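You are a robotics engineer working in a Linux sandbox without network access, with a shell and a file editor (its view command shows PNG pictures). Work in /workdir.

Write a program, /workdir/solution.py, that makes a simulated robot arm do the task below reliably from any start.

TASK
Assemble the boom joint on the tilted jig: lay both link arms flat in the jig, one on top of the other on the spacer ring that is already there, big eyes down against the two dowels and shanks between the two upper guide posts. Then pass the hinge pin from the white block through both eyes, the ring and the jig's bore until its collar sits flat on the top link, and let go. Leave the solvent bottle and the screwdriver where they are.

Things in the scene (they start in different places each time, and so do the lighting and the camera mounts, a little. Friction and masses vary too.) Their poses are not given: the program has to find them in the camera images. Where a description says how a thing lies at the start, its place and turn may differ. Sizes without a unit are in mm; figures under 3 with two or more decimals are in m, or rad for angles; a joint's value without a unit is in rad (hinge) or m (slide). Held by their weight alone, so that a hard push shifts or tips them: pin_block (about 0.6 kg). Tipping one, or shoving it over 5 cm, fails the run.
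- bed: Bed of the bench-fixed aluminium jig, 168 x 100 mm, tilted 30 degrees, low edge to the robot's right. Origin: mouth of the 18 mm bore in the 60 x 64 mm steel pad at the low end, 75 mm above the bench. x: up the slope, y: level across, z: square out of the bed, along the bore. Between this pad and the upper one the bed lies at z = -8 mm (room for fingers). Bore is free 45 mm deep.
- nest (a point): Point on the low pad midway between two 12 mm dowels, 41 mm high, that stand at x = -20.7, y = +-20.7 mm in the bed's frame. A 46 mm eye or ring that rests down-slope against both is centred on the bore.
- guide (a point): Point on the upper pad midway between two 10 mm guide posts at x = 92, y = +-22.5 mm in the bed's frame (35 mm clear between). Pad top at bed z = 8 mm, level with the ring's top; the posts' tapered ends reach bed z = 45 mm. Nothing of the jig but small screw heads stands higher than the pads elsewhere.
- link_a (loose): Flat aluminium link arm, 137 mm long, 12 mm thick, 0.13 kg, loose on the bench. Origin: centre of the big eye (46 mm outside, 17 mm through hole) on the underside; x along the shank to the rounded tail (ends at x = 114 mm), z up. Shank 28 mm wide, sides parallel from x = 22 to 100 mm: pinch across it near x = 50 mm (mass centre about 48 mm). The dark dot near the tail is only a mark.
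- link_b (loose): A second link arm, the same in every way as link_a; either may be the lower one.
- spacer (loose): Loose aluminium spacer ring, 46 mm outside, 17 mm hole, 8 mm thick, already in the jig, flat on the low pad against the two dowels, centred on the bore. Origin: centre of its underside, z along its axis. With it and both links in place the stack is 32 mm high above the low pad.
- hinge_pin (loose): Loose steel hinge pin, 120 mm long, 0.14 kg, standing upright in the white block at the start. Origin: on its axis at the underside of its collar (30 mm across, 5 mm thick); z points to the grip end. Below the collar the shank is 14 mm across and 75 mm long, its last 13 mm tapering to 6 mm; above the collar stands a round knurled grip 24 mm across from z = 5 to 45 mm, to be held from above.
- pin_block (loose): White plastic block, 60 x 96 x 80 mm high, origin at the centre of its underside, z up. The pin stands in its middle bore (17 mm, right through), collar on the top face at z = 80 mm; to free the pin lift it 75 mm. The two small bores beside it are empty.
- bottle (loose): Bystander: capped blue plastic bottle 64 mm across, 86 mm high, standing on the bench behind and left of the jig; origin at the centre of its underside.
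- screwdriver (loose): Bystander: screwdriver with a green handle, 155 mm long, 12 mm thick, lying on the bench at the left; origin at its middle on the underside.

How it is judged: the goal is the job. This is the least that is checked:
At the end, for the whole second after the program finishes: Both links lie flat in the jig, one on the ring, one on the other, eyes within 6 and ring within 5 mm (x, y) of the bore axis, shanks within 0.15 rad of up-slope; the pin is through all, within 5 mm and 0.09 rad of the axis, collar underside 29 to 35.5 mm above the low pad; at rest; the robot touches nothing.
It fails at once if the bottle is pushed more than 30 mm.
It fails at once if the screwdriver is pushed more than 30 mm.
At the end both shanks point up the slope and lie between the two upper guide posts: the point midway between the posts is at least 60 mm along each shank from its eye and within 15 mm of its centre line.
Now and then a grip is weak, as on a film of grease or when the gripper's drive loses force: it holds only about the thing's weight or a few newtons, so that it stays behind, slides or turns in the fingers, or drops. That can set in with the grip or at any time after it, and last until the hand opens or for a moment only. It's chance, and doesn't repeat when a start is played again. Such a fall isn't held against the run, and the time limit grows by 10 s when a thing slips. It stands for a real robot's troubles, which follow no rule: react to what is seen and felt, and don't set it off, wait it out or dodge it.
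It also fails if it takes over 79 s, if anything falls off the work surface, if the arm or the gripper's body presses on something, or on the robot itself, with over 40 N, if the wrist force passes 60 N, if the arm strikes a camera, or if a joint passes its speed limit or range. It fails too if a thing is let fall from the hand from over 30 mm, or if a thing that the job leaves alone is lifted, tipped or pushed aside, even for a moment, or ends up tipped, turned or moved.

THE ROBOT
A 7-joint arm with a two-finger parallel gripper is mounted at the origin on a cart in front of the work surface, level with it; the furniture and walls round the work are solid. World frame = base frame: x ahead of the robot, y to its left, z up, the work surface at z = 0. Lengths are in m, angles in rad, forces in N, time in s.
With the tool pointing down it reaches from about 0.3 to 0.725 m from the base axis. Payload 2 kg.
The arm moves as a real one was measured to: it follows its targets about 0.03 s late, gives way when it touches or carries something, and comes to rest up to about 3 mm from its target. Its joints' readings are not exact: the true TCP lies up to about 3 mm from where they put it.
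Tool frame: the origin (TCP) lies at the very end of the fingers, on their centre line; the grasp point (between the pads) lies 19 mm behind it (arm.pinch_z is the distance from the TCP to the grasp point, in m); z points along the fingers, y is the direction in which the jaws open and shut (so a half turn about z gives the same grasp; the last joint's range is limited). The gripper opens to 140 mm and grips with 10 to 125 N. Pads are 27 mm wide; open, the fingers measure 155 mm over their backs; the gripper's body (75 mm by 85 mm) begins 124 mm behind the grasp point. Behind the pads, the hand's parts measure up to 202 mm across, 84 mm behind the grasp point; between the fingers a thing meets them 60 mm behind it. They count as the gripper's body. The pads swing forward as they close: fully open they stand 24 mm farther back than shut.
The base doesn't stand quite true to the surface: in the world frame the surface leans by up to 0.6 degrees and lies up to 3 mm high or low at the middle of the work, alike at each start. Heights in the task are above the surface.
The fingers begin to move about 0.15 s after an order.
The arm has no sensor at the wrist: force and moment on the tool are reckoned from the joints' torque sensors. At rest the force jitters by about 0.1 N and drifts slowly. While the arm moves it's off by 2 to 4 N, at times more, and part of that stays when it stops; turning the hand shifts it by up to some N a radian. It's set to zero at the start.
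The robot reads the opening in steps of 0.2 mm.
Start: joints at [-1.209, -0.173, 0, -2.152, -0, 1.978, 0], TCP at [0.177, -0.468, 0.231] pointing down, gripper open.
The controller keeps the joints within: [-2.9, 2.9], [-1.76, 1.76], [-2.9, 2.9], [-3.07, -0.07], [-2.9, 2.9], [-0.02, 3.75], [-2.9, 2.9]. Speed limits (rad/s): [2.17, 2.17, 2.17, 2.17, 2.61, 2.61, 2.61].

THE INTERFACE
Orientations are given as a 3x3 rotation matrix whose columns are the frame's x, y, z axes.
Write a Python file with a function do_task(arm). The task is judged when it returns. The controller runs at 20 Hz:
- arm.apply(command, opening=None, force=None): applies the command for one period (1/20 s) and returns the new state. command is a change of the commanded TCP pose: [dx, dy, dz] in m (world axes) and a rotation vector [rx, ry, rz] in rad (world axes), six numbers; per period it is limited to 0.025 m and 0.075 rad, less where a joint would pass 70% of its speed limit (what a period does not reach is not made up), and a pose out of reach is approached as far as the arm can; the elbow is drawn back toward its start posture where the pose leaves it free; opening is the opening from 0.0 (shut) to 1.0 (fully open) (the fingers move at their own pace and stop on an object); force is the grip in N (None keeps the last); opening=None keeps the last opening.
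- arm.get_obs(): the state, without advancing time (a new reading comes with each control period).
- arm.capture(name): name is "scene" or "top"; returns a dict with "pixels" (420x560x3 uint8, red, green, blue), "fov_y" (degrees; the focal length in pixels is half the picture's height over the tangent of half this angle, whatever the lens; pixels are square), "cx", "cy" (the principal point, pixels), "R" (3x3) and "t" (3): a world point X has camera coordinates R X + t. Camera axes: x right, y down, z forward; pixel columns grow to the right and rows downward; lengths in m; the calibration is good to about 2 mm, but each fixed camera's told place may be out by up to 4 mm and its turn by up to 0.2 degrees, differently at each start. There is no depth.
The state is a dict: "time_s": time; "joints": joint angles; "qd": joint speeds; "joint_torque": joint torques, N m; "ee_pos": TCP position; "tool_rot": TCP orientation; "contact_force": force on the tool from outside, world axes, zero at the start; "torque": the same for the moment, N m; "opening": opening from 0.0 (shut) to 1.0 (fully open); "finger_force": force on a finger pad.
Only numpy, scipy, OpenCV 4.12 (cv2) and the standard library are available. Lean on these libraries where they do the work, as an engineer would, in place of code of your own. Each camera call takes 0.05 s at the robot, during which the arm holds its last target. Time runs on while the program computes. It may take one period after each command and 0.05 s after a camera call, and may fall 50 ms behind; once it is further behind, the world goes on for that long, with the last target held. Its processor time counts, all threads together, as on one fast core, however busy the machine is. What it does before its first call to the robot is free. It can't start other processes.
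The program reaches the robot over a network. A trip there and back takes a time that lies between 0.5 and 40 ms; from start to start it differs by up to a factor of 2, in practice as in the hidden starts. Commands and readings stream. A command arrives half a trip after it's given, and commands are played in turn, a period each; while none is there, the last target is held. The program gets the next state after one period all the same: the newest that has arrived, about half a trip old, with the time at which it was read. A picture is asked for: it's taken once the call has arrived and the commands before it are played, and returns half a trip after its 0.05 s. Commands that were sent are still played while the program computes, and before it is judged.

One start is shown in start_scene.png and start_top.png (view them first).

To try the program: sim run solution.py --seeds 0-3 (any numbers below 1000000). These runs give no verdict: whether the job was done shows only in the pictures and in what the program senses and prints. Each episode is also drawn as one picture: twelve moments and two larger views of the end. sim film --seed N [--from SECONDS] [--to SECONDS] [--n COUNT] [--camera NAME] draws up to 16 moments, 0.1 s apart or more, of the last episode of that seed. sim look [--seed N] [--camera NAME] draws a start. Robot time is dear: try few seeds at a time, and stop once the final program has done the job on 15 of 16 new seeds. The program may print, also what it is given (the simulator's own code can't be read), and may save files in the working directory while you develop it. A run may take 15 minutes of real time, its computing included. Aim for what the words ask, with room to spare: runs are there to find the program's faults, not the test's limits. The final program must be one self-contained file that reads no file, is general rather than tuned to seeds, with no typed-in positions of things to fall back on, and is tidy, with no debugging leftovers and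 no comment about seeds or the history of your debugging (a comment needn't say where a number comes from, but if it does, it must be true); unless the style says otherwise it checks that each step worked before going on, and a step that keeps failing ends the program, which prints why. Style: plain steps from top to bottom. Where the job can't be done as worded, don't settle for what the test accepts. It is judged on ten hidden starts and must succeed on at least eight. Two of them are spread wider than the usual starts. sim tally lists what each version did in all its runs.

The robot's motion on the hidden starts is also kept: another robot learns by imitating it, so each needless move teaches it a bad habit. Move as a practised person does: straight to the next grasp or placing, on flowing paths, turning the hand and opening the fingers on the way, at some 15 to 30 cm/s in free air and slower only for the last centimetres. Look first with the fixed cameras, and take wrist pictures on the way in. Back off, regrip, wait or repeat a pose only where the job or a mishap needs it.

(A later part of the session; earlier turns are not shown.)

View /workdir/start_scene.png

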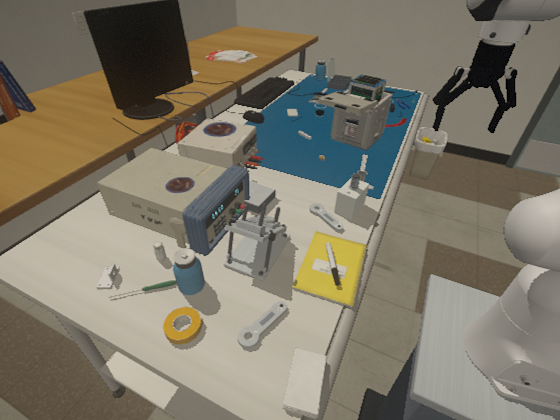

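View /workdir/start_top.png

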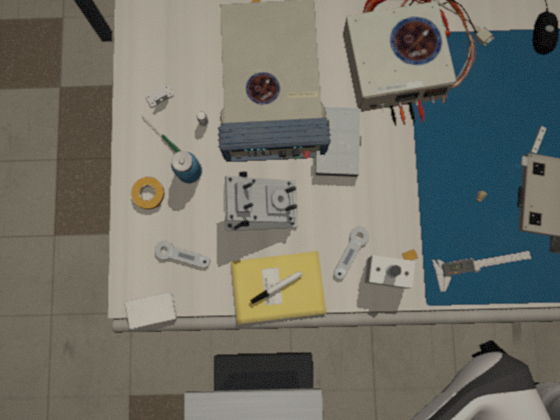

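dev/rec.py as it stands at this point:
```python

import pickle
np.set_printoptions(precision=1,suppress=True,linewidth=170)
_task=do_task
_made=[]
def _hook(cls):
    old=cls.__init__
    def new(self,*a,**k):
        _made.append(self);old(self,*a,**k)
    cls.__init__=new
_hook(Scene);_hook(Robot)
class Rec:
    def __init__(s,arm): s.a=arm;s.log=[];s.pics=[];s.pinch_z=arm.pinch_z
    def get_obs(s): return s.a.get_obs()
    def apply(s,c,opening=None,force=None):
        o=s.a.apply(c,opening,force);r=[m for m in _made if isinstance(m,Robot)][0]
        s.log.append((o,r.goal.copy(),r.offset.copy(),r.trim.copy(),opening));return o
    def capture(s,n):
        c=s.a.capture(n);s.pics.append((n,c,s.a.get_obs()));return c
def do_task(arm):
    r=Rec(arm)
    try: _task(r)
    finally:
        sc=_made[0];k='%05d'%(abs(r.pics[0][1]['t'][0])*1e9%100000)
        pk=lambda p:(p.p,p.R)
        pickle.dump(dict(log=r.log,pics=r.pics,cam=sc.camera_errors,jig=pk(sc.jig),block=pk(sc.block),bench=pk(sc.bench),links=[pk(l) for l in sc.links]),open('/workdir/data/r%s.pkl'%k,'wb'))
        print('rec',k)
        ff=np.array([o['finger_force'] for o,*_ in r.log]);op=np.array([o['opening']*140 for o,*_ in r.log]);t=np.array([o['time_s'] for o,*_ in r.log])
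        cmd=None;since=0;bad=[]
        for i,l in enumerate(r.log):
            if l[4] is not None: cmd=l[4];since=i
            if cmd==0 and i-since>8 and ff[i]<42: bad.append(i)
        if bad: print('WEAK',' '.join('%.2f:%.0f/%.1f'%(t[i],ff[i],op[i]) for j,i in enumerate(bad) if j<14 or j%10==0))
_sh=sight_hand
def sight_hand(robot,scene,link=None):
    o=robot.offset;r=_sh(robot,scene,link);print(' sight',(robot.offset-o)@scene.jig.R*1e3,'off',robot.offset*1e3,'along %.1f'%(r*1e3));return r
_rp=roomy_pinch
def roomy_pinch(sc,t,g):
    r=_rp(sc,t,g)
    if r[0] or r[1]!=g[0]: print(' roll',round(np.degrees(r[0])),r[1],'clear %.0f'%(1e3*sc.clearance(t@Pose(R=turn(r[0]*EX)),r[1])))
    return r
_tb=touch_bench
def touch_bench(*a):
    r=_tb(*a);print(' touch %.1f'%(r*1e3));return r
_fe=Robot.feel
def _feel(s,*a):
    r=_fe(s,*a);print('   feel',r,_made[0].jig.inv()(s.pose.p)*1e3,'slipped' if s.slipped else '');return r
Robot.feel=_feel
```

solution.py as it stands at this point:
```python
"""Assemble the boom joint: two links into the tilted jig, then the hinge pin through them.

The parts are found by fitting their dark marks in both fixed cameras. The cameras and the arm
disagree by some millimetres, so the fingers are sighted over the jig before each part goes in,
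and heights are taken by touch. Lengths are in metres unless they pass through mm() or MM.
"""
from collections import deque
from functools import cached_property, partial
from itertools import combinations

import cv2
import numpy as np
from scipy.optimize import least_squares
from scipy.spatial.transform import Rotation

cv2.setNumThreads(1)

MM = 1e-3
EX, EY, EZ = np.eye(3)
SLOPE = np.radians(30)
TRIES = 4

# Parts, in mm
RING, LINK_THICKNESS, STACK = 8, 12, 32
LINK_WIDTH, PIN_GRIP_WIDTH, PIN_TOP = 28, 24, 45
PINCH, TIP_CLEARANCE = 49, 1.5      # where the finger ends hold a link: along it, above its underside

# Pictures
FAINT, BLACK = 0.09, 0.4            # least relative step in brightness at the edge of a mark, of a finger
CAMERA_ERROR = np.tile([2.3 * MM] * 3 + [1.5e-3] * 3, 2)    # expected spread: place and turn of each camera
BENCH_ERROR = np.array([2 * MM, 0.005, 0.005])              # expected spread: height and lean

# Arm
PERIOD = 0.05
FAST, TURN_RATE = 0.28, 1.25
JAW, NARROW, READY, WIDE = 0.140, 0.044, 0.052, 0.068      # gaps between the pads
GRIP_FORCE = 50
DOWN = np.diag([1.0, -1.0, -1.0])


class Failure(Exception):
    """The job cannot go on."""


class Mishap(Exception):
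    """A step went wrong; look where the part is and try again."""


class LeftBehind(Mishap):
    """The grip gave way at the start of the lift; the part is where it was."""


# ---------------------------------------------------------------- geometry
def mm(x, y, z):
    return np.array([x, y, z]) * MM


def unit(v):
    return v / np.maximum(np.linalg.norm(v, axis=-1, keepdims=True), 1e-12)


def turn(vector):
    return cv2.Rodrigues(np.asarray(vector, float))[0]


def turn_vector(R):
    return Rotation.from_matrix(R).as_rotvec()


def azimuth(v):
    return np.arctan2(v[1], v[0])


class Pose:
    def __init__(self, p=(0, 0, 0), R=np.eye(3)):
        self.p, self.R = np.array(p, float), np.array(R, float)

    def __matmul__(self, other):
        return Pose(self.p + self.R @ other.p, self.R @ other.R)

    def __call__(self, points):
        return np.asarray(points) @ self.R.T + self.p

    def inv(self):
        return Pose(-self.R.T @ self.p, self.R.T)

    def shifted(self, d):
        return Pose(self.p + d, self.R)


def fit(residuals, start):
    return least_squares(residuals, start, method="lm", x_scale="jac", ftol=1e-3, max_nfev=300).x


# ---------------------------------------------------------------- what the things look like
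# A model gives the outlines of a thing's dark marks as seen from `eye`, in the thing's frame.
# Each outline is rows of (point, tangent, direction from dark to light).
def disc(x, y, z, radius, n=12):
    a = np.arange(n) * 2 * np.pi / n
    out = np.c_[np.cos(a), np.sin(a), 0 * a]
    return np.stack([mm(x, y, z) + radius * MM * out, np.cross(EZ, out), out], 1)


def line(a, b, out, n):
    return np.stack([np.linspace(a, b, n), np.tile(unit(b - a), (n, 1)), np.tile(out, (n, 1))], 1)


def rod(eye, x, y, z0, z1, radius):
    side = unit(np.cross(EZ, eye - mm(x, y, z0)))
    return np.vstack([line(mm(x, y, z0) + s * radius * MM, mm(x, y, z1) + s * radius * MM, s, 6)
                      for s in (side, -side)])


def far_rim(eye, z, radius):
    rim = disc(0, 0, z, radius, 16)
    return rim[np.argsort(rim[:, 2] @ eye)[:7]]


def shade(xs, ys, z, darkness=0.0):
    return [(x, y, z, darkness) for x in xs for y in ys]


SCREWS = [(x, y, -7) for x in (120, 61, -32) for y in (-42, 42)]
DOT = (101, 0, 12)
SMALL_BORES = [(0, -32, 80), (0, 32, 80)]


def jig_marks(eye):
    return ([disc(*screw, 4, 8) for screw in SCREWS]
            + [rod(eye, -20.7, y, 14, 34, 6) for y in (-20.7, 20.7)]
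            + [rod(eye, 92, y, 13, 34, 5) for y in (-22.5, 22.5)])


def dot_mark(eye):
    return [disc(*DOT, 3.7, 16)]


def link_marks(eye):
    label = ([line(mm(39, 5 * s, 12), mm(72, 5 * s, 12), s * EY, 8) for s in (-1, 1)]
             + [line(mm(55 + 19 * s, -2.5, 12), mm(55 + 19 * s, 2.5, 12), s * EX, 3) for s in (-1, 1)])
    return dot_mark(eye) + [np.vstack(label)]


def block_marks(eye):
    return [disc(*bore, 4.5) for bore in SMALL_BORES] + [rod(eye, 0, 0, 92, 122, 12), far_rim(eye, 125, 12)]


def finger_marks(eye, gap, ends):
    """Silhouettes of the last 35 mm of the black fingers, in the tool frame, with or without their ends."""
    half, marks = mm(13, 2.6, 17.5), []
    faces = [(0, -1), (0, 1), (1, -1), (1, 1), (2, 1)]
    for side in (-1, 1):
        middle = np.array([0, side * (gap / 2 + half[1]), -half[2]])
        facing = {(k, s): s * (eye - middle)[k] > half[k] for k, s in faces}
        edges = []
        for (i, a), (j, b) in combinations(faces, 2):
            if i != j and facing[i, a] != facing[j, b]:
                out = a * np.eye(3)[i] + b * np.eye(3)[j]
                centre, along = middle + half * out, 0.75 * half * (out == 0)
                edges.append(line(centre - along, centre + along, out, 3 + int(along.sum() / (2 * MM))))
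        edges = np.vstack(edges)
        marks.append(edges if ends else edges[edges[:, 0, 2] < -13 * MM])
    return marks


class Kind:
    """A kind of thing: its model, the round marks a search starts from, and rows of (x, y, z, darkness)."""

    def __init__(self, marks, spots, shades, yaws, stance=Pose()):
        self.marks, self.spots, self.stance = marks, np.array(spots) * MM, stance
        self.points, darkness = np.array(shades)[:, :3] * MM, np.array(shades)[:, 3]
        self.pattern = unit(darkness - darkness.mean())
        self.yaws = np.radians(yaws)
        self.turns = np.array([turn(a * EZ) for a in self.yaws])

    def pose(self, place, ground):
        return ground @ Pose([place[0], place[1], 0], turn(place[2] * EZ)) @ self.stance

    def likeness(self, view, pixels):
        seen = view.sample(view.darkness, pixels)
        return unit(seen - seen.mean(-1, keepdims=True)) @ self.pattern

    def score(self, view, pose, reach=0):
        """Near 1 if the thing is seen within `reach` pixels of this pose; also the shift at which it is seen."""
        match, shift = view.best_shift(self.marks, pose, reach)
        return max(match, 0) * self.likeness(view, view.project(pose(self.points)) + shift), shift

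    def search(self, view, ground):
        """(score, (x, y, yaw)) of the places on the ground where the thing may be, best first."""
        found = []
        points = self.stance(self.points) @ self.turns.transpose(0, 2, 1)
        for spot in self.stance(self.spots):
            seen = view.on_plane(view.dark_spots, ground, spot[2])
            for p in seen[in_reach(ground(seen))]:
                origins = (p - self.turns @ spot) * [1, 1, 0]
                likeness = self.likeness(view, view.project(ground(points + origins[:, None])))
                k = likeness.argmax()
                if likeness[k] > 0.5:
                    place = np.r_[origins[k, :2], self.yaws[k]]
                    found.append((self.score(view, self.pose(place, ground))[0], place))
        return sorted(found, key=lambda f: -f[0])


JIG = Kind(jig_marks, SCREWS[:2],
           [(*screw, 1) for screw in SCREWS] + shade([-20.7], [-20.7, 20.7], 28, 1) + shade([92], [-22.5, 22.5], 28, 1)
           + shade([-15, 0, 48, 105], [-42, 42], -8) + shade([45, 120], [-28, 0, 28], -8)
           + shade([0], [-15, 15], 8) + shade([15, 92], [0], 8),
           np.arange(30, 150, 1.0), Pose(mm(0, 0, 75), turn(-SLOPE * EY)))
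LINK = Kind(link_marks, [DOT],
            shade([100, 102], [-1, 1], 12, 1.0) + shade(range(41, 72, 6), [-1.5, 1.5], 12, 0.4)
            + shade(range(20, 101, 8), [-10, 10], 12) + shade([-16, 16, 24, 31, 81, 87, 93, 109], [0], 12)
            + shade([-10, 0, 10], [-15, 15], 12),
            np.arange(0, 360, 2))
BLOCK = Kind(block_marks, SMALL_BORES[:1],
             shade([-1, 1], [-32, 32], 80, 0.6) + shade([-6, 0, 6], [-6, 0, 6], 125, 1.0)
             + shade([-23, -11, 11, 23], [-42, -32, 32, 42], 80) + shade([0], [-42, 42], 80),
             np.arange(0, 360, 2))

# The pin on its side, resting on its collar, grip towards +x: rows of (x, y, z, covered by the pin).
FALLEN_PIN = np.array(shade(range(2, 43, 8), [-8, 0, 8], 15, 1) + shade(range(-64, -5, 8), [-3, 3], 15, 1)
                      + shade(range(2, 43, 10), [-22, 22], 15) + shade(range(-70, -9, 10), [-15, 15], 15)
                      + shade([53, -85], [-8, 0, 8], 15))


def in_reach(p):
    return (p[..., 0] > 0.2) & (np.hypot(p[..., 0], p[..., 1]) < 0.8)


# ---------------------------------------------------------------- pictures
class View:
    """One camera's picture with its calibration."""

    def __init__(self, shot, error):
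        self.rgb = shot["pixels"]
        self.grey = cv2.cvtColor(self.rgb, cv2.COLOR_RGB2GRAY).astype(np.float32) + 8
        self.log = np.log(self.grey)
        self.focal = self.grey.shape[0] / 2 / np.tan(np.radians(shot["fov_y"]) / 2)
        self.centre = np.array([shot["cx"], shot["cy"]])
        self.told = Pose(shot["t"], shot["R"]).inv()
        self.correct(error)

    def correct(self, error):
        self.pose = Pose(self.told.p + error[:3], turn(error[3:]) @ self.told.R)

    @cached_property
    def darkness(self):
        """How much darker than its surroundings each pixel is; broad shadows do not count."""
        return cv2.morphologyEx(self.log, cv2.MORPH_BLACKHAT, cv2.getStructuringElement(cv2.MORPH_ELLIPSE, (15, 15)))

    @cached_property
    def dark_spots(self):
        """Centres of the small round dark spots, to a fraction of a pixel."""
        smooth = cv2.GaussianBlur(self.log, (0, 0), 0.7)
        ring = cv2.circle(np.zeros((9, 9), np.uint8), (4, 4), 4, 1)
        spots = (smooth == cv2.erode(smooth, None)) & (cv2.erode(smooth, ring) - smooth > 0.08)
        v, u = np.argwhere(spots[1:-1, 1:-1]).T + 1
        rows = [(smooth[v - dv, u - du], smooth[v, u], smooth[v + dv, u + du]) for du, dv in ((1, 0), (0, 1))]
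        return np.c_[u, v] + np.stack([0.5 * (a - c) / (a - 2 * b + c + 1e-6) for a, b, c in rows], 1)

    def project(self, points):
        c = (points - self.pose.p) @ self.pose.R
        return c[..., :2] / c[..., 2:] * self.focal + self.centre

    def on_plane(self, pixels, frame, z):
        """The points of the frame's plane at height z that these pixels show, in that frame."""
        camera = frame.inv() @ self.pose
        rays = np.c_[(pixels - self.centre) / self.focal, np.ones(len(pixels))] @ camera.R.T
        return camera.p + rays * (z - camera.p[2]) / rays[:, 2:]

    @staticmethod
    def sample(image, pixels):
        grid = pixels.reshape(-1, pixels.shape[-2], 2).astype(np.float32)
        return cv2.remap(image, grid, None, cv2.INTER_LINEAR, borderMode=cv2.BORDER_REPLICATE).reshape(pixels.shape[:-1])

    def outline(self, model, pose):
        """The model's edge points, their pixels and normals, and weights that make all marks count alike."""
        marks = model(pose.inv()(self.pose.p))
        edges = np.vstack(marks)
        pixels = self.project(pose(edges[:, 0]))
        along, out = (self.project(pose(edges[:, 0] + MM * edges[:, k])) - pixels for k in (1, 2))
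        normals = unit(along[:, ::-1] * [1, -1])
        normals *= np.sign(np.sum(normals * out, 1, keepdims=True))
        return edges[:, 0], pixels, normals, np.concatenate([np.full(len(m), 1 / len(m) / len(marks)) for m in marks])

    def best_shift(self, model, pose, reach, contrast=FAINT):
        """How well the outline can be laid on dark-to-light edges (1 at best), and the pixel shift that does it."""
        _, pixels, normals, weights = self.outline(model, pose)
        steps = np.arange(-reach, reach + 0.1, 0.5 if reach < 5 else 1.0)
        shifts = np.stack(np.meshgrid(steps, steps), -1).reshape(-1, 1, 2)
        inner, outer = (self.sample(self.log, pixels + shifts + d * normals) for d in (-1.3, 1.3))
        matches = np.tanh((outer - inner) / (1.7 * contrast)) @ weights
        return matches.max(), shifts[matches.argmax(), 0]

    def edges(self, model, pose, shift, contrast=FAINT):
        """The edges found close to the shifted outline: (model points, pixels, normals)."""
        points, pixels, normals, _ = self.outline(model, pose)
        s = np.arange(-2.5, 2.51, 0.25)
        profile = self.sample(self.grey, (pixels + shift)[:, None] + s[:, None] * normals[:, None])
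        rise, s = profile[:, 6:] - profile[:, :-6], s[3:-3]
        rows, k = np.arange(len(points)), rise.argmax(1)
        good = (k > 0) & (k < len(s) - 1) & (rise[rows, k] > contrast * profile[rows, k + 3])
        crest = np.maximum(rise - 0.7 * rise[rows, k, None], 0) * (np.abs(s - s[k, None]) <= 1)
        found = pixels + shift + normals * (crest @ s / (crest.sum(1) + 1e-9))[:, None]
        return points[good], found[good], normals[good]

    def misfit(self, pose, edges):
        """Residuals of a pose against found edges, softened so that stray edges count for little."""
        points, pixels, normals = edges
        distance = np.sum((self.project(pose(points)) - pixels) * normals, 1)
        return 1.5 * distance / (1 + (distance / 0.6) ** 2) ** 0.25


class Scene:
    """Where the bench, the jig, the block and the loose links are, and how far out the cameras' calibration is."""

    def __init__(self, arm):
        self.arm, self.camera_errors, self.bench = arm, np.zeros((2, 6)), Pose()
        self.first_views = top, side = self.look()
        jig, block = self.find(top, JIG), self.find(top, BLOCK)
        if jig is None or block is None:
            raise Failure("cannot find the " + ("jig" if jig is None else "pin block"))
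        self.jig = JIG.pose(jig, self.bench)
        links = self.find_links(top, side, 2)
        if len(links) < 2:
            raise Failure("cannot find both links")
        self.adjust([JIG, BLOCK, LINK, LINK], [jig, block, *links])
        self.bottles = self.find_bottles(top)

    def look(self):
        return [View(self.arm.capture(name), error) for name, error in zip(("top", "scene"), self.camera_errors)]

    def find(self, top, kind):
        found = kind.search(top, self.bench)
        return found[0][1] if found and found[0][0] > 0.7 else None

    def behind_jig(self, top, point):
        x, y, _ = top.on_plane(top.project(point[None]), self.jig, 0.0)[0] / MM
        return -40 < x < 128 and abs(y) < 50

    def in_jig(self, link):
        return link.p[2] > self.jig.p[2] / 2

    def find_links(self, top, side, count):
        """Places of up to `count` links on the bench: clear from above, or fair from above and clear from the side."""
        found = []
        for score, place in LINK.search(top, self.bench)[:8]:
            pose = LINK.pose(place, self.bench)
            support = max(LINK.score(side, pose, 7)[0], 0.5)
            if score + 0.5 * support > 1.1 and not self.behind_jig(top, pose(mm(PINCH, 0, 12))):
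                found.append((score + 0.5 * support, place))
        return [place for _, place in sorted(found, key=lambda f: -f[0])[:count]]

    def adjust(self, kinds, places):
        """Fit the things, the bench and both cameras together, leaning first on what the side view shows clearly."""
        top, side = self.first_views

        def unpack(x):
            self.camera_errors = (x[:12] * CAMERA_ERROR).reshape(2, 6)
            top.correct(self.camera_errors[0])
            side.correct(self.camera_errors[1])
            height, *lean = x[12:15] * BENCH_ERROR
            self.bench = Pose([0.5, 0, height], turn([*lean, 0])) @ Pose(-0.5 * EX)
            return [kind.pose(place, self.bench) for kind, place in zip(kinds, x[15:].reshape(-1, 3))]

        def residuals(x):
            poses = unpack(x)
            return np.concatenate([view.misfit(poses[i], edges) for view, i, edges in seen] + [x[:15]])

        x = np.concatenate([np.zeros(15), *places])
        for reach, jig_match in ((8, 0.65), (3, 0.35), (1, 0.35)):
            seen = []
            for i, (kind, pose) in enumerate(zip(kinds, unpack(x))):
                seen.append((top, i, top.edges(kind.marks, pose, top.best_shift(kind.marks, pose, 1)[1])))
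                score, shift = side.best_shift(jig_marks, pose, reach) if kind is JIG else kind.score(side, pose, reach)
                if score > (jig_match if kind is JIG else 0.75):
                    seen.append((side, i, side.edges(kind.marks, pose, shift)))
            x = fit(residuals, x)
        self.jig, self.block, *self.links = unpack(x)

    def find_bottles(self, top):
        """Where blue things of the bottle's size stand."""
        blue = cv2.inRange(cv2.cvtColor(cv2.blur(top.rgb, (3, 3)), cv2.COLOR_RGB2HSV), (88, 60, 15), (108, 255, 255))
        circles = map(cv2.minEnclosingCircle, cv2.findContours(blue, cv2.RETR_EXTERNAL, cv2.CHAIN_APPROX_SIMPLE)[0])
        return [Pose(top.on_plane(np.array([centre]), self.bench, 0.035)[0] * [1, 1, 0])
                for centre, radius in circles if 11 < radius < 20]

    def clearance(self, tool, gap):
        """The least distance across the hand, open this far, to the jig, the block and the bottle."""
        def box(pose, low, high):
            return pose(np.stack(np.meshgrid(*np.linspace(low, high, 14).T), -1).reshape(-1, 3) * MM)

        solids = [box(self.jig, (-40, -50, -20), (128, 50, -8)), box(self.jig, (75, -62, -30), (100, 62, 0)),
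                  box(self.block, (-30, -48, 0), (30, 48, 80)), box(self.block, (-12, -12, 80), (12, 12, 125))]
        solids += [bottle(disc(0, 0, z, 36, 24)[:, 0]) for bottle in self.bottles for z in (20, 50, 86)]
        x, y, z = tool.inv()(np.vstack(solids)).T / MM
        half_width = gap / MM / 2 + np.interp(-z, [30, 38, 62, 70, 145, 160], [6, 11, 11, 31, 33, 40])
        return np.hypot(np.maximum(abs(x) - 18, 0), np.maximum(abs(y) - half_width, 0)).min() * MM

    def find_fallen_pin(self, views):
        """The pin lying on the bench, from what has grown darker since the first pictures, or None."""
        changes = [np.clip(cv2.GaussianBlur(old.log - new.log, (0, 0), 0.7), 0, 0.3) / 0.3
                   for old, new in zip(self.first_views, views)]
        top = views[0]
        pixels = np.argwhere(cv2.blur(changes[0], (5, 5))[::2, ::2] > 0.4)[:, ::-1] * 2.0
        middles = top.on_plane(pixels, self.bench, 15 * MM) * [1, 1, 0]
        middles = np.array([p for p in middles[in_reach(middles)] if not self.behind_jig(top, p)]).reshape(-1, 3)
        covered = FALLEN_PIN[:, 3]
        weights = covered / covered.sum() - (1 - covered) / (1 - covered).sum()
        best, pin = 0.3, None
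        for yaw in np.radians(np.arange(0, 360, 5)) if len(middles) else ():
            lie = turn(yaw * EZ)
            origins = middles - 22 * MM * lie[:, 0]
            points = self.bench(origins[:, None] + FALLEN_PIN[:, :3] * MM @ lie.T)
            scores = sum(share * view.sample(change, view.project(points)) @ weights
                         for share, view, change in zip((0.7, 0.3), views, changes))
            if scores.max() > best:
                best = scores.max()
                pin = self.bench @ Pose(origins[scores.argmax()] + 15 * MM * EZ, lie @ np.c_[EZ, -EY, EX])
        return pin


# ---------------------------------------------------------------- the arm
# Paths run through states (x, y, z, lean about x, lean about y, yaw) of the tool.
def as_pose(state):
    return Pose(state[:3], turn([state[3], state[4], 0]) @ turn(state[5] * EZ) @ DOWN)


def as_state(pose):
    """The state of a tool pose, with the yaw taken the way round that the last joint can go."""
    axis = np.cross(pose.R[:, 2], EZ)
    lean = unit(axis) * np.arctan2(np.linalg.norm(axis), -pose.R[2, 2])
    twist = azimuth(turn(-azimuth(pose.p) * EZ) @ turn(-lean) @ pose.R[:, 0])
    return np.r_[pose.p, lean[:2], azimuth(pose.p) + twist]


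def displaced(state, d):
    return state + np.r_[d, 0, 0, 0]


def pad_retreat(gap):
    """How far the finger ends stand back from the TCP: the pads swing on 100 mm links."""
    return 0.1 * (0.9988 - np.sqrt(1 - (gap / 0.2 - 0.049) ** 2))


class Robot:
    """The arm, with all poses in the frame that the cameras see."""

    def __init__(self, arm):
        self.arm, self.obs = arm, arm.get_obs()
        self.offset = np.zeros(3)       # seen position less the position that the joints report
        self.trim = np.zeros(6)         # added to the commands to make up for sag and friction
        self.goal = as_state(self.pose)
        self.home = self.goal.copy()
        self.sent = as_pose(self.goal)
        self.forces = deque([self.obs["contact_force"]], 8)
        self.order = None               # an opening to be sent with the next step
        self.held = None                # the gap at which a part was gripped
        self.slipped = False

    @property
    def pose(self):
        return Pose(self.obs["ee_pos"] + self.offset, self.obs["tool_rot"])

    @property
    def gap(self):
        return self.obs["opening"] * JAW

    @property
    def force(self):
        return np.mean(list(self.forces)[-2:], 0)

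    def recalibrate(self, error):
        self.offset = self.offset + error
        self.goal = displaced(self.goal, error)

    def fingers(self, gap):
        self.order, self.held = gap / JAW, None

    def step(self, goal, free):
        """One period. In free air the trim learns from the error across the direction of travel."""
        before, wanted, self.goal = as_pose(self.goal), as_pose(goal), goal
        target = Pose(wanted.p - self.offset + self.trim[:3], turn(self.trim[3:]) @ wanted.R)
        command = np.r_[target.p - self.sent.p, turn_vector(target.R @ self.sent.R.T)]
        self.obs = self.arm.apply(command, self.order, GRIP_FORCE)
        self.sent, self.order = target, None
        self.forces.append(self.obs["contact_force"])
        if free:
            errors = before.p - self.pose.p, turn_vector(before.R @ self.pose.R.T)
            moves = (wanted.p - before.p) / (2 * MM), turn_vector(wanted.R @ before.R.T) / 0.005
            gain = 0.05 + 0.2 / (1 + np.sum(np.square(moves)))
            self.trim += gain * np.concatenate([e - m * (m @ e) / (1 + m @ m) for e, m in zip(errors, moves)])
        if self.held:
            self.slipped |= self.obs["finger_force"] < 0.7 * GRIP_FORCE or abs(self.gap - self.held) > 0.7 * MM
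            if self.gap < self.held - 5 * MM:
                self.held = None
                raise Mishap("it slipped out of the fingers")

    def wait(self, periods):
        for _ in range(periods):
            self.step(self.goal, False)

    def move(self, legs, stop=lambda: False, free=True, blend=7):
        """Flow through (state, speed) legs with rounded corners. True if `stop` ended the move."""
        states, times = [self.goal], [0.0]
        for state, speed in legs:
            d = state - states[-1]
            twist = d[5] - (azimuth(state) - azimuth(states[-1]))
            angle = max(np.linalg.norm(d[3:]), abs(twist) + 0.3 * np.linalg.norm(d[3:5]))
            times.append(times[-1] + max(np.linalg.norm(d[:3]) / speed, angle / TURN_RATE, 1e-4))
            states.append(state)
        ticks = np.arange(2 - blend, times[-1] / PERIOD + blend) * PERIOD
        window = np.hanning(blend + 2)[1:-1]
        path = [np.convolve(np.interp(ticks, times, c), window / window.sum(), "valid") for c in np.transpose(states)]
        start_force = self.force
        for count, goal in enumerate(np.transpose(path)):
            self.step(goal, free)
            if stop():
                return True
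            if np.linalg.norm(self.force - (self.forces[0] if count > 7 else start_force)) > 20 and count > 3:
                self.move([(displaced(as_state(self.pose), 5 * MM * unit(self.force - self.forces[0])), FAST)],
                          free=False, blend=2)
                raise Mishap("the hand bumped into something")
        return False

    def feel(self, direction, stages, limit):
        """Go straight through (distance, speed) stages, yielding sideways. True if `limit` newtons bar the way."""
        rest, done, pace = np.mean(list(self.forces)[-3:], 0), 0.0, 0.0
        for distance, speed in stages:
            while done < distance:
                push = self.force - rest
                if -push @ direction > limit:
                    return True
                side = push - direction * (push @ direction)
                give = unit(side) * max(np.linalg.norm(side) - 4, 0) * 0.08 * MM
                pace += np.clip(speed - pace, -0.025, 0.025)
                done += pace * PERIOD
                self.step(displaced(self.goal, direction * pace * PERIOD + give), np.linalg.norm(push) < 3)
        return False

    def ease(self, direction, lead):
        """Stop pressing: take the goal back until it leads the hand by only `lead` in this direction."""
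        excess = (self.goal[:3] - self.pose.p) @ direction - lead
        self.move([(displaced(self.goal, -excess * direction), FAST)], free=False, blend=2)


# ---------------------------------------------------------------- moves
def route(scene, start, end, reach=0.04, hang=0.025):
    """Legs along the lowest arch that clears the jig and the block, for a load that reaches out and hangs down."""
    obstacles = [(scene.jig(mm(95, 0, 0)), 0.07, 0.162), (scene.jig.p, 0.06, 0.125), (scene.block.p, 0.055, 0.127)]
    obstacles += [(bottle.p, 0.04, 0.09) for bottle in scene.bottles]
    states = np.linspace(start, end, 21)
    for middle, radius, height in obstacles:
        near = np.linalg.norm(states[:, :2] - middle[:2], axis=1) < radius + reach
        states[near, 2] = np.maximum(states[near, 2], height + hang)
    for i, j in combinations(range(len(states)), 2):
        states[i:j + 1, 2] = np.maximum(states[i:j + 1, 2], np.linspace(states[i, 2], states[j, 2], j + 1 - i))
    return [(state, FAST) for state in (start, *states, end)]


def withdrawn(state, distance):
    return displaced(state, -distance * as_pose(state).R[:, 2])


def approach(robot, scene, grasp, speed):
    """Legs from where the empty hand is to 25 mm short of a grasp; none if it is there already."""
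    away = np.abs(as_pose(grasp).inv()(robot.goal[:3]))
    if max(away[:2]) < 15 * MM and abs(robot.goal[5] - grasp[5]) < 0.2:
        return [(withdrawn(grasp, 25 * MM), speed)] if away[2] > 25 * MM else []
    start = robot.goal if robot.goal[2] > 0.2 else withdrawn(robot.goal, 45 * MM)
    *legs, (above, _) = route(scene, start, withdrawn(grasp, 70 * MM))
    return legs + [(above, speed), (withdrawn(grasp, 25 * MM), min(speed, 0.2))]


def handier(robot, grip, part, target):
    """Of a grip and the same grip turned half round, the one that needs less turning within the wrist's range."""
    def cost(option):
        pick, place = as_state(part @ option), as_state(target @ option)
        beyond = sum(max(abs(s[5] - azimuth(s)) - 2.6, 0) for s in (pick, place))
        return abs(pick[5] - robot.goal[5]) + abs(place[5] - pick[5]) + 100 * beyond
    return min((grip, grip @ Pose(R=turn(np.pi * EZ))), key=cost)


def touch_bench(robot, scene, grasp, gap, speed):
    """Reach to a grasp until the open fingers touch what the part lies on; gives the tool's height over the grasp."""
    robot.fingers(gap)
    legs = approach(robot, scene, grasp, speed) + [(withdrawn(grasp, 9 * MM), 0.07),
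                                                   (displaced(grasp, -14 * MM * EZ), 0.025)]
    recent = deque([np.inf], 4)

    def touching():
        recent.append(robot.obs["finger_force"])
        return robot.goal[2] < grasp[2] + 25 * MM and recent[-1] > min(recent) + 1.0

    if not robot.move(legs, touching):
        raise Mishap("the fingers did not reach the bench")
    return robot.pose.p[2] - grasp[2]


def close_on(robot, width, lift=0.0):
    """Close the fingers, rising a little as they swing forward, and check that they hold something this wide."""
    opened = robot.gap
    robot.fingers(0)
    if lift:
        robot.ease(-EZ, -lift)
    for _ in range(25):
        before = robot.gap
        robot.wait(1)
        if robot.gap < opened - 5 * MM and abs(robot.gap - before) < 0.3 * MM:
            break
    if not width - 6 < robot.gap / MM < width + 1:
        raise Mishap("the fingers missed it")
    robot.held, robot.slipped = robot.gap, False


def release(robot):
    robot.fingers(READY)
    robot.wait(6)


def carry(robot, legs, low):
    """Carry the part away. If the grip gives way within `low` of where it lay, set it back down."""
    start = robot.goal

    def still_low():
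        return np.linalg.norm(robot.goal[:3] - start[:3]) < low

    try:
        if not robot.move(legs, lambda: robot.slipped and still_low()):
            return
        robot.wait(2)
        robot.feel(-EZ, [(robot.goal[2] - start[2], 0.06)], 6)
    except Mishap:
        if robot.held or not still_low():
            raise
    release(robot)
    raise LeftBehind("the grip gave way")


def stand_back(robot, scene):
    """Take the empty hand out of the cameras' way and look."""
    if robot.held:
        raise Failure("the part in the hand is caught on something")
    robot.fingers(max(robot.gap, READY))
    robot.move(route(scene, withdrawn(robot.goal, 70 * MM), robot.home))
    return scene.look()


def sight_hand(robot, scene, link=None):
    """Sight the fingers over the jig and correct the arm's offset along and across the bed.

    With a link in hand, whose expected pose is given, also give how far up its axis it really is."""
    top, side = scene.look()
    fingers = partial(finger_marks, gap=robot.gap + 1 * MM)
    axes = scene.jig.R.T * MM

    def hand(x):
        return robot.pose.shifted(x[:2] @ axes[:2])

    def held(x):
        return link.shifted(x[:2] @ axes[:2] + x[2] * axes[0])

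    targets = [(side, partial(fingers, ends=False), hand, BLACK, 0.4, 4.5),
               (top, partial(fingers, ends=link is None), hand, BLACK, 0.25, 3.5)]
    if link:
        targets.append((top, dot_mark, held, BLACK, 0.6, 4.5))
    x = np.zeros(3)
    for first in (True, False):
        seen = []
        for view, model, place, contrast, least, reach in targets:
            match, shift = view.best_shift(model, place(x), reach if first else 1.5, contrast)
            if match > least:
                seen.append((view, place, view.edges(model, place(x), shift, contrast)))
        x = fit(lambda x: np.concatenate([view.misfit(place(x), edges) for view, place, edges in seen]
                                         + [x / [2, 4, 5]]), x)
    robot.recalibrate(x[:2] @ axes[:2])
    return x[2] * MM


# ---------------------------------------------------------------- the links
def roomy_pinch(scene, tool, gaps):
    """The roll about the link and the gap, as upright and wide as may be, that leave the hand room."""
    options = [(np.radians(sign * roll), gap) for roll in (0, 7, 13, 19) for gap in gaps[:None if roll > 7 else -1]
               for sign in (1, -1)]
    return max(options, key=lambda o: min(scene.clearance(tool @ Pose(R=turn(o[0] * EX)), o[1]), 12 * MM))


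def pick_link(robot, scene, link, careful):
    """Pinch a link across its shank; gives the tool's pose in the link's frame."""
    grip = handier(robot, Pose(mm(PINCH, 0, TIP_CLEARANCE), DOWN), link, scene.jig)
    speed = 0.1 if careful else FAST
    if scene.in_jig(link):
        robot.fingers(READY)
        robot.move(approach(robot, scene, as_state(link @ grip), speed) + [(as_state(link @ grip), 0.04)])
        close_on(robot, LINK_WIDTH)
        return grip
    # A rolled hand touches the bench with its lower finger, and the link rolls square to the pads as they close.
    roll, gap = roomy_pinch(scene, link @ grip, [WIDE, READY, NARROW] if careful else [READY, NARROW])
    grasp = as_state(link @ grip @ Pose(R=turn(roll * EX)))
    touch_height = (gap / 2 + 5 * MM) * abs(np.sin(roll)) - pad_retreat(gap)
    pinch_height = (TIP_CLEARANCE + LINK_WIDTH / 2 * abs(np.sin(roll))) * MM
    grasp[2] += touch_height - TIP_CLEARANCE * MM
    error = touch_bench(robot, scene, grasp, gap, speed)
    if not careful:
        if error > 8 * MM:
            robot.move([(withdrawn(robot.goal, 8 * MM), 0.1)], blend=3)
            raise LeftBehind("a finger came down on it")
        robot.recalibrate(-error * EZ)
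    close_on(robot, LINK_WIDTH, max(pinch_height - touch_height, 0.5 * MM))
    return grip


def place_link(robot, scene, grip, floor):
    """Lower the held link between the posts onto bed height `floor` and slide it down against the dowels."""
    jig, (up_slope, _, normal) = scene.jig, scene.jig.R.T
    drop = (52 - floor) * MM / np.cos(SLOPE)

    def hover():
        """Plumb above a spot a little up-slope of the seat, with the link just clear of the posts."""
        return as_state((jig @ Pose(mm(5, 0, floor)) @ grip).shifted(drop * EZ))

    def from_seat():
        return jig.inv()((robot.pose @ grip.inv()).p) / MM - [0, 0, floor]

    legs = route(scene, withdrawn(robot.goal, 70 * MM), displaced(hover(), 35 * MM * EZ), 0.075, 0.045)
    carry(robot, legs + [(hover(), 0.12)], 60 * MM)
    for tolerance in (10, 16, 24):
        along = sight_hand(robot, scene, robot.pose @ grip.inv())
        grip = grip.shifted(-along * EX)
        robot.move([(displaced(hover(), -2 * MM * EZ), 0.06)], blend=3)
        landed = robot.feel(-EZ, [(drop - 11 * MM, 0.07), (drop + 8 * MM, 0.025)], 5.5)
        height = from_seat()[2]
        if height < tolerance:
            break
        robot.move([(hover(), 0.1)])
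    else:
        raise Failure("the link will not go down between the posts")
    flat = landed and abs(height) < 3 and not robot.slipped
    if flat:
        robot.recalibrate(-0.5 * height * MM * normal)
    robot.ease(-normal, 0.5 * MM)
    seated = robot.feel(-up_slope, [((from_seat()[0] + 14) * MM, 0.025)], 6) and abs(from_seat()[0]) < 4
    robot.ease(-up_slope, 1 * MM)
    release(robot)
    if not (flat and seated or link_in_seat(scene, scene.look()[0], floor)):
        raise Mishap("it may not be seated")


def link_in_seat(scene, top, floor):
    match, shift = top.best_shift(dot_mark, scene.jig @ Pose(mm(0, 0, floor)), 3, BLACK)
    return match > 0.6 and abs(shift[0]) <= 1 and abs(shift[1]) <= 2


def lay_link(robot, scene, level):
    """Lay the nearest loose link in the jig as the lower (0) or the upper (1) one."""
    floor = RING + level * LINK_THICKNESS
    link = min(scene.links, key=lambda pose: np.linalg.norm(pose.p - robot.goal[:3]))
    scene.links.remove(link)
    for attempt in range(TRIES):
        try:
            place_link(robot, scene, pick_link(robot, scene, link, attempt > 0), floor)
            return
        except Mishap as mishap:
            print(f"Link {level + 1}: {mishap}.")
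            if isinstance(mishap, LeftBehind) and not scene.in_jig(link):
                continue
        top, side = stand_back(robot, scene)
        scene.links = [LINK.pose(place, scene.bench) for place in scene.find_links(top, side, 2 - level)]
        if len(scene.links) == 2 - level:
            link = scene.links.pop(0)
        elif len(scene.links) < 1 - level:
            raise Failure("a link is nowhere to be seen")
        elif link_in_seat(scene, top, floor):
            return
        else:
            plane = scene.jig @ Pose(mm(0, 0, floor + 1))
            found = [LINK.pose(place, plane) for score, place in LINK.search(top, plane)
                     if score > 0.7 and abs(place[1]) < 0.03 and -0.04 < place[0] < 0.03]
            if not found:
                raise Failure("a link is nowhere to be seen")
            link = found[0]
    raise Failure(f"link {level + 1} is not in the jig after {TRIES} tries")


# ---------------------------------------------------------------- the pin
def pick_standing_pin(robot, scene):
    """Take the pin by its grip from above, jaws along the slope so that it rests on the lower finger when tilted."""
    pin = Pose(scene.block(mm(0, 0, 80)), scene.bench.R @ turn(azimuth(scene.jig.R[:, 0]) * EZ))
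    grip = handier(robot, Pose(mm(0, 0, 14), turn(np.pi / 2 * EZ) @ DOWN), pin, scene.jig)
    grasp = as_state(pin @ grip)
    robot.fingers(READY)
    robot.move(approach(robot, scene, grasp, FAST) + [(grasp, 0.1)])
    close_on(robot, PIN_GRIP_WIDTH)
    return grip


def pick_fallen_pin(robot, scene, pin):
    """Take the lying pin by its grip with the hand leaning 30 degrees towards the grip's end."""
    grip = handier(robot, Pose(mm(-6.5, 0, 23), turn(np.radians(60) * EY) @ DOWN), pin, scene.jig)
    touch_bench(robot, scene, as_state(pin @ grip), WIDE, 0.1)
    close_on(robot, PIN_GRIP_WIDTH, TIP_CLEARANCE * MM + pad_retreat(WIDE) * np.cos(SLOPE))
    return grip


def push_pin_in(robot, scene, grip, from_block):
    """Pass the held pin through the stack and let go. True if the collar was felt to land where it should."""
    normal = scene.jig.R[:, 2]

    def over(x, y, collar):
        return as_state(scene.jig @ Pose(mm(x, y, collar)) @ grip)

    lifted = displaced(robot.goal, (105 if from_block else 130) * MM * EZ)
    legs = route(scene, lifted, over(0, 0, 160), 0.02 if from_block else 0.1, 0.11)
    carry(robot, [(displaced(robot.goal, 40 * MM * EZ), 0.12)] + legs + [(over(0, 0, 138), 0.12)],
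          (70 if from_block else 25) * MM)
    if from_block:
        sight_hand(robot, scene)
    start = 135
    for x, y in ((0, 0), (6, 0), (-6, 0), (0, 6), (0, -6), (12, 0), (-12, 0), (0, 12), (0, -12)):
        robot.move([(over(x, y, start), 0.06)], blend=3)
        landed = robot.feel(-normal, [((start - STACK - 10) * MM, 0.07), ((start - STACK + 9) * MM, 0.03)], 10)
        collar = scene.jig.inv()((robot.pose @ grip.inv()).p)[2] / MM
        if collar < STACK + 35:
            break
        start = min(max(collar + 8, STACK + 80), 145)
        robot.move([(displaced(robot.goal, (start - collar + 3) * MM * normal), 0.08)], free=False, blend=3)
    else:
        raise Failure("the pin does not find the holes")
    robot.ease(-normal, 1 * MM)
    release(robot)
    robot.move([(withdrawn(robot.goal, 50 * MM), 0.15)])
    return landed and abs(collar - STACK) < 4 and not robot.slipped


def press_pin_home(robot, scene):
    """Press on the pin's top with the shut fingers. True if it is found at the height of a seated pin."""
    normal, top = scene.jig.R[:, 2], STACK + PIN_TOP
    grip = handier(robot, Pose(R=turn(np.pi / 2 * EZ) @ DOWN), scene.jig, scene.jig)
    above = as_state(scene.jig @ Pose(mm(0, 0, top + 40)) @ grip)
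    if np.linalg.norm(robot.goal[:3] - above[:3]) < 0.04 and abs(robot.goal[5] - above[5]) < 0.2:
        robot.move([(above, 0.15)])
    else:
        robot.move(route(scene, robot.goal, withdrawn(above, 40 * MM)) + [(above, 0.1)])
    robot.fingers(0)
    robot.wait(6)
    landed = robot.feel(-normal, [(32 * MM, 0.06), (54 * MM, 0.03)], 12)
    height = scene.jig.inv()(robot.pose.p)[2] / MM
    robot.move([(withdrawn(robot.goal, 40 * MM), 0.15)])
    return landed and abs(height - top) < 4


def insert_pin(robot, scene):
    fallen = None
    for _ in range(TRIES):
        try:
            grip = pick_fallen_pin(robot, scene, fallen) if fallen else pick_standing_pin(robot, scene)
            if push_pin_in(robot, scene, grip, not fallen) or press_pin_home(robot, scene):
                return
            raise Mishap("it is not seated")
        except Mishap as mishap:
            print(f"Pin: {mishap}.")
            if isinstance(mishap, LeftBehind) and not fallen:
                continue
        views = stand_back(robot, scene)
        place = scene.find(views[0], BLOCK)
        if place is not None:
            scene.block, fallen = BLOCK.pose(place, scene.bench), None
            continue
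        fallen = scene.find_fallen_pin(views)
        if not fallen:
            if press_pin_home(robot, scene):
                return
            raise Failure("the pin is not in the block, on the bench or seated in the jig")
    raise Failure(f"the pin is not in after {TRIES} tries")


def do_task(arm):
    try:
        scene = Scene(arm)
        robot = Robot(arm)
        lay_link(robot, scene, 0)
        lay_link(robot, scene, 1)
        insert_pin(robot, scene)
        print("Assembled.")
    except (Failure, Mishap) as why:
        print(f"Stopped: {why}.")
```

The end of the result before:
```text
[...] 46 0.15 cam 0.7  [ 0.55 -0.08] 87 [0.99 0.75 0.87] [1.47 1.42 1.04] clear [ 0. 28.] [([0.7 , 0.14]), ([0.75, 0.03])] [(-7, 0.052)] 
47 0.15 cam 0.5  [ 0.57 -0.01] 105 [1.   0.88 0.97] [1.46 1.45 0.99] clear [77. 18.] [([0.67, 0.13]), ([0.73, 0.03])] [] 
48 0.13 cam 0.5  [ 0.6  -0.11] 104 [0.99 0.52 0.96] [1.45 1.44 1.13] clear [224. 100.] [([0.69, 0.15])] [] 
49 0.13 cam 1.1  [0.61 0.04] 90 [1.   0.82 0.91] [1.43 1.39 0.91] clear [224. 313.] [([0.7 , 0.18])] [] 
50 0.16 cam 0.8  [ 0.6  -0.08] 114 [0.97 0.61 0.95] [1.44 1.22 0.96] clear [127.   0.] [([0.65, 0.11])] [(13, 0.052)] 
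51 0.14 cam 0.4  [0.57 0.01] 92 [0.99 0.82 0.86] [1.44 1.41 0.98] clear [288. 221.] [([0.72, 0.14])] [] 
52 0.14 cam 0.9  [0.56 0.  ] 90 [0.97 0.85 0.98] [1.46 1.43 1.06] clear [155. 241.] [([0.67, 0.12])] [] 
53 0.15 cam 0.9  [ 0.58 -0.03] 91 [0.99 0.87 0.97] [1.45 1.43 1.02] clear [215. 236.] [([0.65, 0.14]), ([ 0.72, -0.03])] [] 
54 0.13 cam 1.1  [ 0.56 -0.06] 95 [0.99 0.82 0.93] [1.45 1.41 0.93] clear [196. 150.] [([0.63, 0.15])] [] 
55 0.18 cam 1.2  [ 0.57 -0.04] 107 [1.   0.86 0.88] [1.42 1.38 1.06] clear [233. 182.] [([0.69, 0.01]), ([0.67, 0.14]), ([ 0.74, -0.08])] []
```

```bash
cd /workdir; cat solution.py dev/rec.py > dev/run.py; for s in 7 11 41 46 45 49; do sim run dev/run.py --seeds $s & done 2>&1 | grep -v "^1 run" ; wait
```

```text
seed 41: ran (25.42 s, 0.16 s of it while the program computed)
  peaks (forces smoothed over 0.04 s; joint_speed as a share of its limit): {'wrist_N': 7.89, 'joint_speed': 0.61}
  printed:
     roll 13 0.052 clear 23
     touch 1.4
     sight [ 0.4  3.4 -0. ] off [-3.3 -0.9 -1.2] along -1.4
       feel True [58.6 -0.2 15.8] 
       feel True [54.5 -0.9 16.4] 
     touch -0.8
     sight [ 0.2  1.1 -0. ] off [-4.3 -1.1 -0.3] along -1.8
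       feel True [54.8 -0.1 20.9] 
       feel True [51.9  0.5 21.3] 
     sight [ 0.2  0.3 -0. ] off [-4.6 -1.2  0.1] along 0.0
       feel True [ 0.9  0.1 45.7] 
    Assembled.
    rec 46519
seed 45: ran (27.52 s, 0.2 s of it while the program computed)
  peaks (forces smoothed over 0.04 s; joint_speed as a share of its limit): {'wrist_N': 10.43, 'joint_speed': 0.57}
  printed:
     touch 1.0
     sight [ 0.4 -0.  -0. ] off [ 0.   0.4 -0.8] along -1.8
       feel True [55.3 -0.2  9.3] 
       feel True [52.5  0.5  9.8] 
     touch 0.5
     sight [ 0.3  0.2 -0. ] off [-0.2  0.5 -1. ] along -2.7
       feel True [56.   0.1 21.1] 
       feel True [53.2  0.7 21.5] 
     sight [-2.8 -0.9  0. ] off [ 0.9 -1.9 -2.1] along 0.0
       feel True [ 0.1 -0.8 43.9] 
    Assembled.
    rec 43790
seed 7: ran (28.03 s, 0.23 s of it while the program computed)
  peaks (forces smoothed over 0.04 s; joint_speed as a share of its limit): {'wrist_N': 18.47, 'joint_speed': 0.65}
  printed:
     touch 2.6
     sight [0.6 1.2 0. ] off [-1.3  0.  -2.3] along -0.2
       feel True [53.5 -0.5  9.6] 
       feel True [51.3 -0.7  9.9] 
     touch -0.7
     sight [-0.4  1.4  0. ] off [-2.5 -0.8 -1.9] along -2.4
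       feel True [55.1 -0.1 20.8] 
       feel True [52.3  0.4 21.2] 
     sight [ 0.5 -0.3 -0. ] off [-2.3 -0.5 -1.3] along 0.0
       feel False [ 1.1 -0.4 45.1] 
       feel True [ 0.5 -0.1 77. ] 
    Assembled.
    rec 44619
    WEAK 25.21:0/0.0 25.26:0/0.0 25.31:0/0.0 25.36:0/0.0 25.41:0/0.0 25.46:0/0.0 25.51:0/0.0 25.56:0/0.0 25.61:0/0.0 25.66:0/0.0 25.71:0/0.0 25.76:2/0.0 25.81:0/0.0 25.86:0/0.0 26.21:9/0.0 26.71:0/0.0
seed 41 drawn, picture: /workdir/pics/film_84_41.png
seed 49: ran (29.97 s, 0.17 s of it while the program computed)
  peaks (forces smoothed over 0.04 s; joint_speed as a share of its limit): {'wrist_N': 15.29, 'joint_speed': 0.57}
  printed:
     touch 2.3
     sight [1.2 0.6 0. ] off [-0.6  1.1 -1.6] along 0.4
       feel True [53.1 -0.4 10.5] 
       feel True [50.   0.2 10.2] 
     touch 0.3
     sight [-0.2  0.1 -0. ] off [-0.7  1.1 -2.4] along -1.1
       feel True [53.4 -0.5 20.5] 
       feel True [51.3  0.6 21.3] 
     sight [-1.8  0.5 -0. ] off [-1.1 -0.7 -2.8] along 0.0
       feel False [-0.4 -0.6 45.3] 
       feel True [ 0.5 -0.9 77.1] 
    Assembled.
    rec 51801
    WEAK 27.20:0/0.0 27.25:0/0.0 27.30:0/0.0 27.35:0/0.0 27.40:0/0.0 27.45:0/0.0 27.50:0/0.0 27.55:0/0.0 27.60:0/0.0 27.65:0/0.0 27.70:0/0.0 27.75:0/0.0 27.80:1/0.0 27.85:1/0.0 28.20:7/0.0
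seed 45 drawn, picture: /workdir/pics/film_83_45.png
seed 11: ran (29.01 s, 0.18 s of it while the program computed)
  peaks (forces smoothed over 0.04 s; joint_speed as a share of its limit): {'wrist_N': 17.88, 'joint_speed': 0.64}
  printed:
     roll 13 0.052 clear 23
     touch 2.0
     sight [ 2.5  7.1 -0. ] off [-7.   2.6 -0.7] along -2.2
       feel True [59.4 -0.  16.4] 
       feel True [55.4  1.8 17. ] 
     touch 1.3
     sight [-1.4 -1.1  0. ] off [-6.   1.4 -2.7] along -5.0
       feel True [56.9 -0.5 19. ] 
       feel True [54.   1.1 20.1] 
     sight [-3.  -0.8  0. ] off [-5.4 -2.  -3.1] along 0.0
       feel False [-0.3 -0.4 44.8] 
       feel True [ 0.2 -0.3 75.7] 
    Assembled.
    rec 76189
    WEAK 26.14:0/0.0 26.19:0/0.0 26.24:0/0.0 26.29:0/0.0 26.34:0/0.0 26.39:0/0.0 26.44:0/0.0 26.49:0/0.0 26.54:0/0.0 26.59:0/0.0 26.64:0/0.0 26.69:0/0.0 26.74:0/0.0 26.79:1/0.0 27.14:8/0.0 27.64:0/0.0
seed 7 drawn, picture: /workdir/pics/film_81_7.png
seed 49 drawn, picture: /workdir/pics/film_85_49.png
seed 11 drawn, picture: /workdir/pics/film_86_11.png
seed 46: ran (35.3 s, 0.19 s of it while the program computed)
  peaks (forces smoothed over 0.04 s; joint_speed as a share of its limit): {'wrist_N': 14.28, 'joint_speed': 0.6}
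  printed:
     touch 2.0
       feel False [-210.1   -1.3   39.7] slipped
    Link 1: the grip gave way.
     touch 0.2
    Link 1: the grip gave way.
     touch 0.1
     sight [-0.8  2.5  0. ] off [-2.5 -0.6 -2.4] along -2.4
       feel True [53.8 -0.5  7.3] 
       feel True [51.4  0.9  8.7] 
     roll -7 0.052 clear 17
     touch 0.3
     sight [-0.4 -0.2 -0. ] off [-2.4 -1.5 -1.9] along -2.3
       feel True [56.8 -0.4 24.6] 
       feel True [53.5  0.4 25. ] 
     sight [-0.   0.3  0. ] off [-2.7 -1.5 -1.9] along 0.0
       feel False [ 0.3 -0.3 45.9] 
       feel True [ 0.1 -0.1 77.1] 
    Assembled.
    rec 27059
    WEAK 3.72:21/26.8 3.77:8/27.6 6.42:9/27.4 6.47:6/27.6 6.52:0/14.2 32.53:0/0.0 32.58:0/0.0 32.63:0/0.0 32.68:0/0.0 32.73:0/0.0 32.78:0/0.0 32.83:0/0.0 32.88:0/0.0 32.93:0/0.0 33.28:4/0.0 33.78:0/0.0
seed 46 drawn, picture: /workdir/pics/film_82_46.png
```

```bash
cd /workdir; python3 - <<'E'
s=open('solution.py').read()
def rep(a,b):
    global s
    assert s.count(a)==1,a
    s=s.replace(a,b)
rep("0.140, 0.044, 0.052","0.140, 0.042, 0.052")
a=s.index("def roomy_pinch");b=s.index("def pick_link")
s=s[:a]+'''def roomy_pinch(scene, tool, gaps, room):
    """The least roll about the link, and with it the first of the gaps, that leaves the hand this much room."""
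    options = [(np.radians(roll), gap) for roll in (0, 4, -4, 8, -8, 12, -12, 17, -17) for gap in gaps]
    return max(options, key=lambda o: min(scene.clearance(tool @ Pose(R=turn(o[0] * EX)), o[1]), room))


'''+s[b:]
rep("grip = handier(robot, Pose(mm(PINCH, 0, TIP_CLEARANCE), DOWN), link, scene.jig)","grip = handier(robot, LINK_GRIP, link, scene.jig)")
rep("DOWN = np.diag([1.0, -1.0, -1.0])\n","DOWN = np.diag([1.0, -1.0, -1.0])\n")
rep("def roomy_pinch","LINK_GRIP = Pose(mm(PINCH, 0, TIP_CLEARANCE), DOWN)\n\n\ndef roomy_pinch")
rep("""    roll, gap = roomy_pinch(scene, link @ grip, [WIDE, READY, NARROW] if careful else [READY, NARROW])
""","""    gaps = [WIDE] * careful + [READY] + [NARROW] * robot.sighted
    roll, gap = roomy_pinch(scene, link @ grip, gaps, (6 if robot.sighted else 9) * MM)
""")
rep("pinch_height = (TIP_CLEARANCE + LINK_WIDTH / 2 * abs(np.sin(roll))) * MM","pinch_height = max(TIP_CLEARANCE, (LINK_WIDTH / 2 + 3) * abs(np.sin(roll))) * MM")
rep("""max(pinch_height - touch_height, 0.5 * MM))
    return grip""","""pinch_height - touch_height)
    return Pose([*grip.p[:2], pinch_height], grip.R)""")
rep("        self.slipped = False\n","        self.slipped = False\n        self.sighted = False            # whether the cameras have measured the offset yet\n")
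rep("    robot.recalibrate(x[:2] @ axes[:2])\n","    robot.recalibrate(x[:2] @ axes[:2])\n    robot.sighted = True\n")
rep('''Lay the nearest loose link in the jig as the lower (0) or the upper (1) one."""''','''Lay a link in the jig as the lower (0) or the upper (1) one: the nearest, unless it lies in a tight spot."""''')
rep("key=lambda pose: np.linalg.norm(pose.p - robot.goal[:3]))","key=lambda pose: (-min(scene.clearance(pose @ LINK_GRIP, READY), 9 * MM),\n                                              np.linalg.norm(pose.p - robot.goal[:3])))")
rep("((start - STACK + 9) * MM, 0.03)], 10)","((start - STACK + 15) * MM, 0.03)], 9)")
open('solution.py','w').write(s)
E
sed -i 's/def roomy_pinch(sc,t,g)/def roomy_pinch(sc,t,g,m)/; s/_rp(sc,t,g)/_rp(sc,t,g,m)/; s/and ff\[i\]<42/and ff[i]<42 and op[i]>1/' dev/rec.py
cat > dev/go.sh <<'E'
#!/bin/bash
# usage: go.sh program seeds...
p=$1; shift
printf '%s\n' "$@" | xargs -P4 -I{} sh -c "sim run $p --seeds {} > /tmp/o_{}.txt 2>&1"
for s in "$@"; do grep -v -E "^1 run|printed" /tmp/o_$s.txt | sed 's/peaks (.*limit)://'; done
E
chmod +x dev/go.sh; cat solution.py dev/rec.py > dev/run.py; dev/go.sh dev/run.py 11 41 50 14
```

```text
seed 11: ran (29.23 s, 0.19 s of it while the program computed)
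   {'wrist_N': 16.47, 'joint_speed': 0.55}
     touch 2.0
     sight [-1.1  5.6  0. ] off [-5.7 -0.6 -2.6] along -4.4
       feel True [57.8 -0.1  8.4] 
       feel True [54.1  0.2  9.2] 
     roll 4 0.042 clear 10
     touch -0.3
    Link 2: the grip gave way.
     roll 4 0.042 clear 10
     touch 0.1
     sight [ 1.   0.3 -0. ] off [-5.9 -0.  -1.3] along -2.7
       feel True [57.  -0.2 22.2] 
       feel True [53.1  0.3 22.1] 
     sight [-3.  -0.8  0. ] off [-5.2 -2.5 -3. ] along 0.0
       feel True [-0.4 -0.1 45.2] 
    Assembled.
    rec 76189
    WEAK 13.00:39/25.9 13.05:9/27.4 13.10:0/27.4 13.15:0/10.0
seed 11 drawn, picture: /workdir/pics/film_90_11.png
seed 41: ran (28.24 s, 0.16 s of it while the program computed)
   {'wrist_N': 10.0, 'joint_speed': 0.63}
     touch 0.3
     sight [ 0.4  4.3 -0. ] off [-4.2 -1.3 -0.2] along 0.2
       feel True [53.  -0.4  9.6] 
       feel True [49.6  0.3  9.8] 
     roll 4 0.042 clear 10
     touch 0.8
     sight [ 0.2 -0.4 -0. ] off [-3.9 -1.  -0.8] along 0.6
       feel True [51.4 -1.  21.6] 
       feel True [49.8 -0.4 22. ] 
     sight [-0.4  0.   0. ] off [-3.8 -1.3 -1.1] along 0.0
       feel True [ 0.4 -0.2 45.8] 
    Assembled.
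    rec 46519
seed 41 drawn, picture: /workdir/pics/film_89_41.png
seed 50: ran (25.67 s, 0.21 s of it while the program computed)
   {'wrist_N': 10.53, 'joint_speed': 0.69}
     touch 0.8
     sight [ 0.6  4.4 -0. ] off [-4.2 -1.3 -0.5] along -0.7
       feel True [55.3 -0.1 10.9] 
       feel True [51.5  0.4 10.5] 
     roll 12 0.052 clear 11
     touch 1.9
     sight [ 1.1 -0.5  0. ] off [-4.3  0.1 -2.5] along -1.4
       feel True [55.9  0.1 25.9] 
       feel True [53.   0.2 25.4] 
     sight [-2.9 -2.4  0. ] off [-1.3 -0.7 -5. ] along 0.0
       feel True [-0.4 -0.4 44.5] 
    Assembled.
    rec 09484
seed 50 drawn, picture: /workdir/pics/film_88_50.png
seed 14: ran (26.83 s, 0.18 s of it while the program computed)
   {'wrist_N': 10.65, 'joint_speed': 0.48}
     touch 0.5
     sight [-1.   1.1  0. ] off [-0.7 -1.2 -1. ] along 1.0
       feel True [53.  -0.6 11.9] 
       feel True [49.8  0.8 11.1] 
     roll -8 0.042 clear 8
     touch -0.7
     sight [ 1.6 -0.4 -0. ] off [-1.1  0.8 -0.6] along 2.9
       feel True [51.7 -0.9 26.5] 
       feel True [48.3  0.6 27.2] 
     sight [ 2.2 -0.  -0. ] off [-1.7  2.5  0.5] along 0.0
       feel True [ 1.  -0.3 46. ] 
    Assembled.
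    rec 44815
seed 14 drawn, picture: /workdir/pics/film_87_14.png
```

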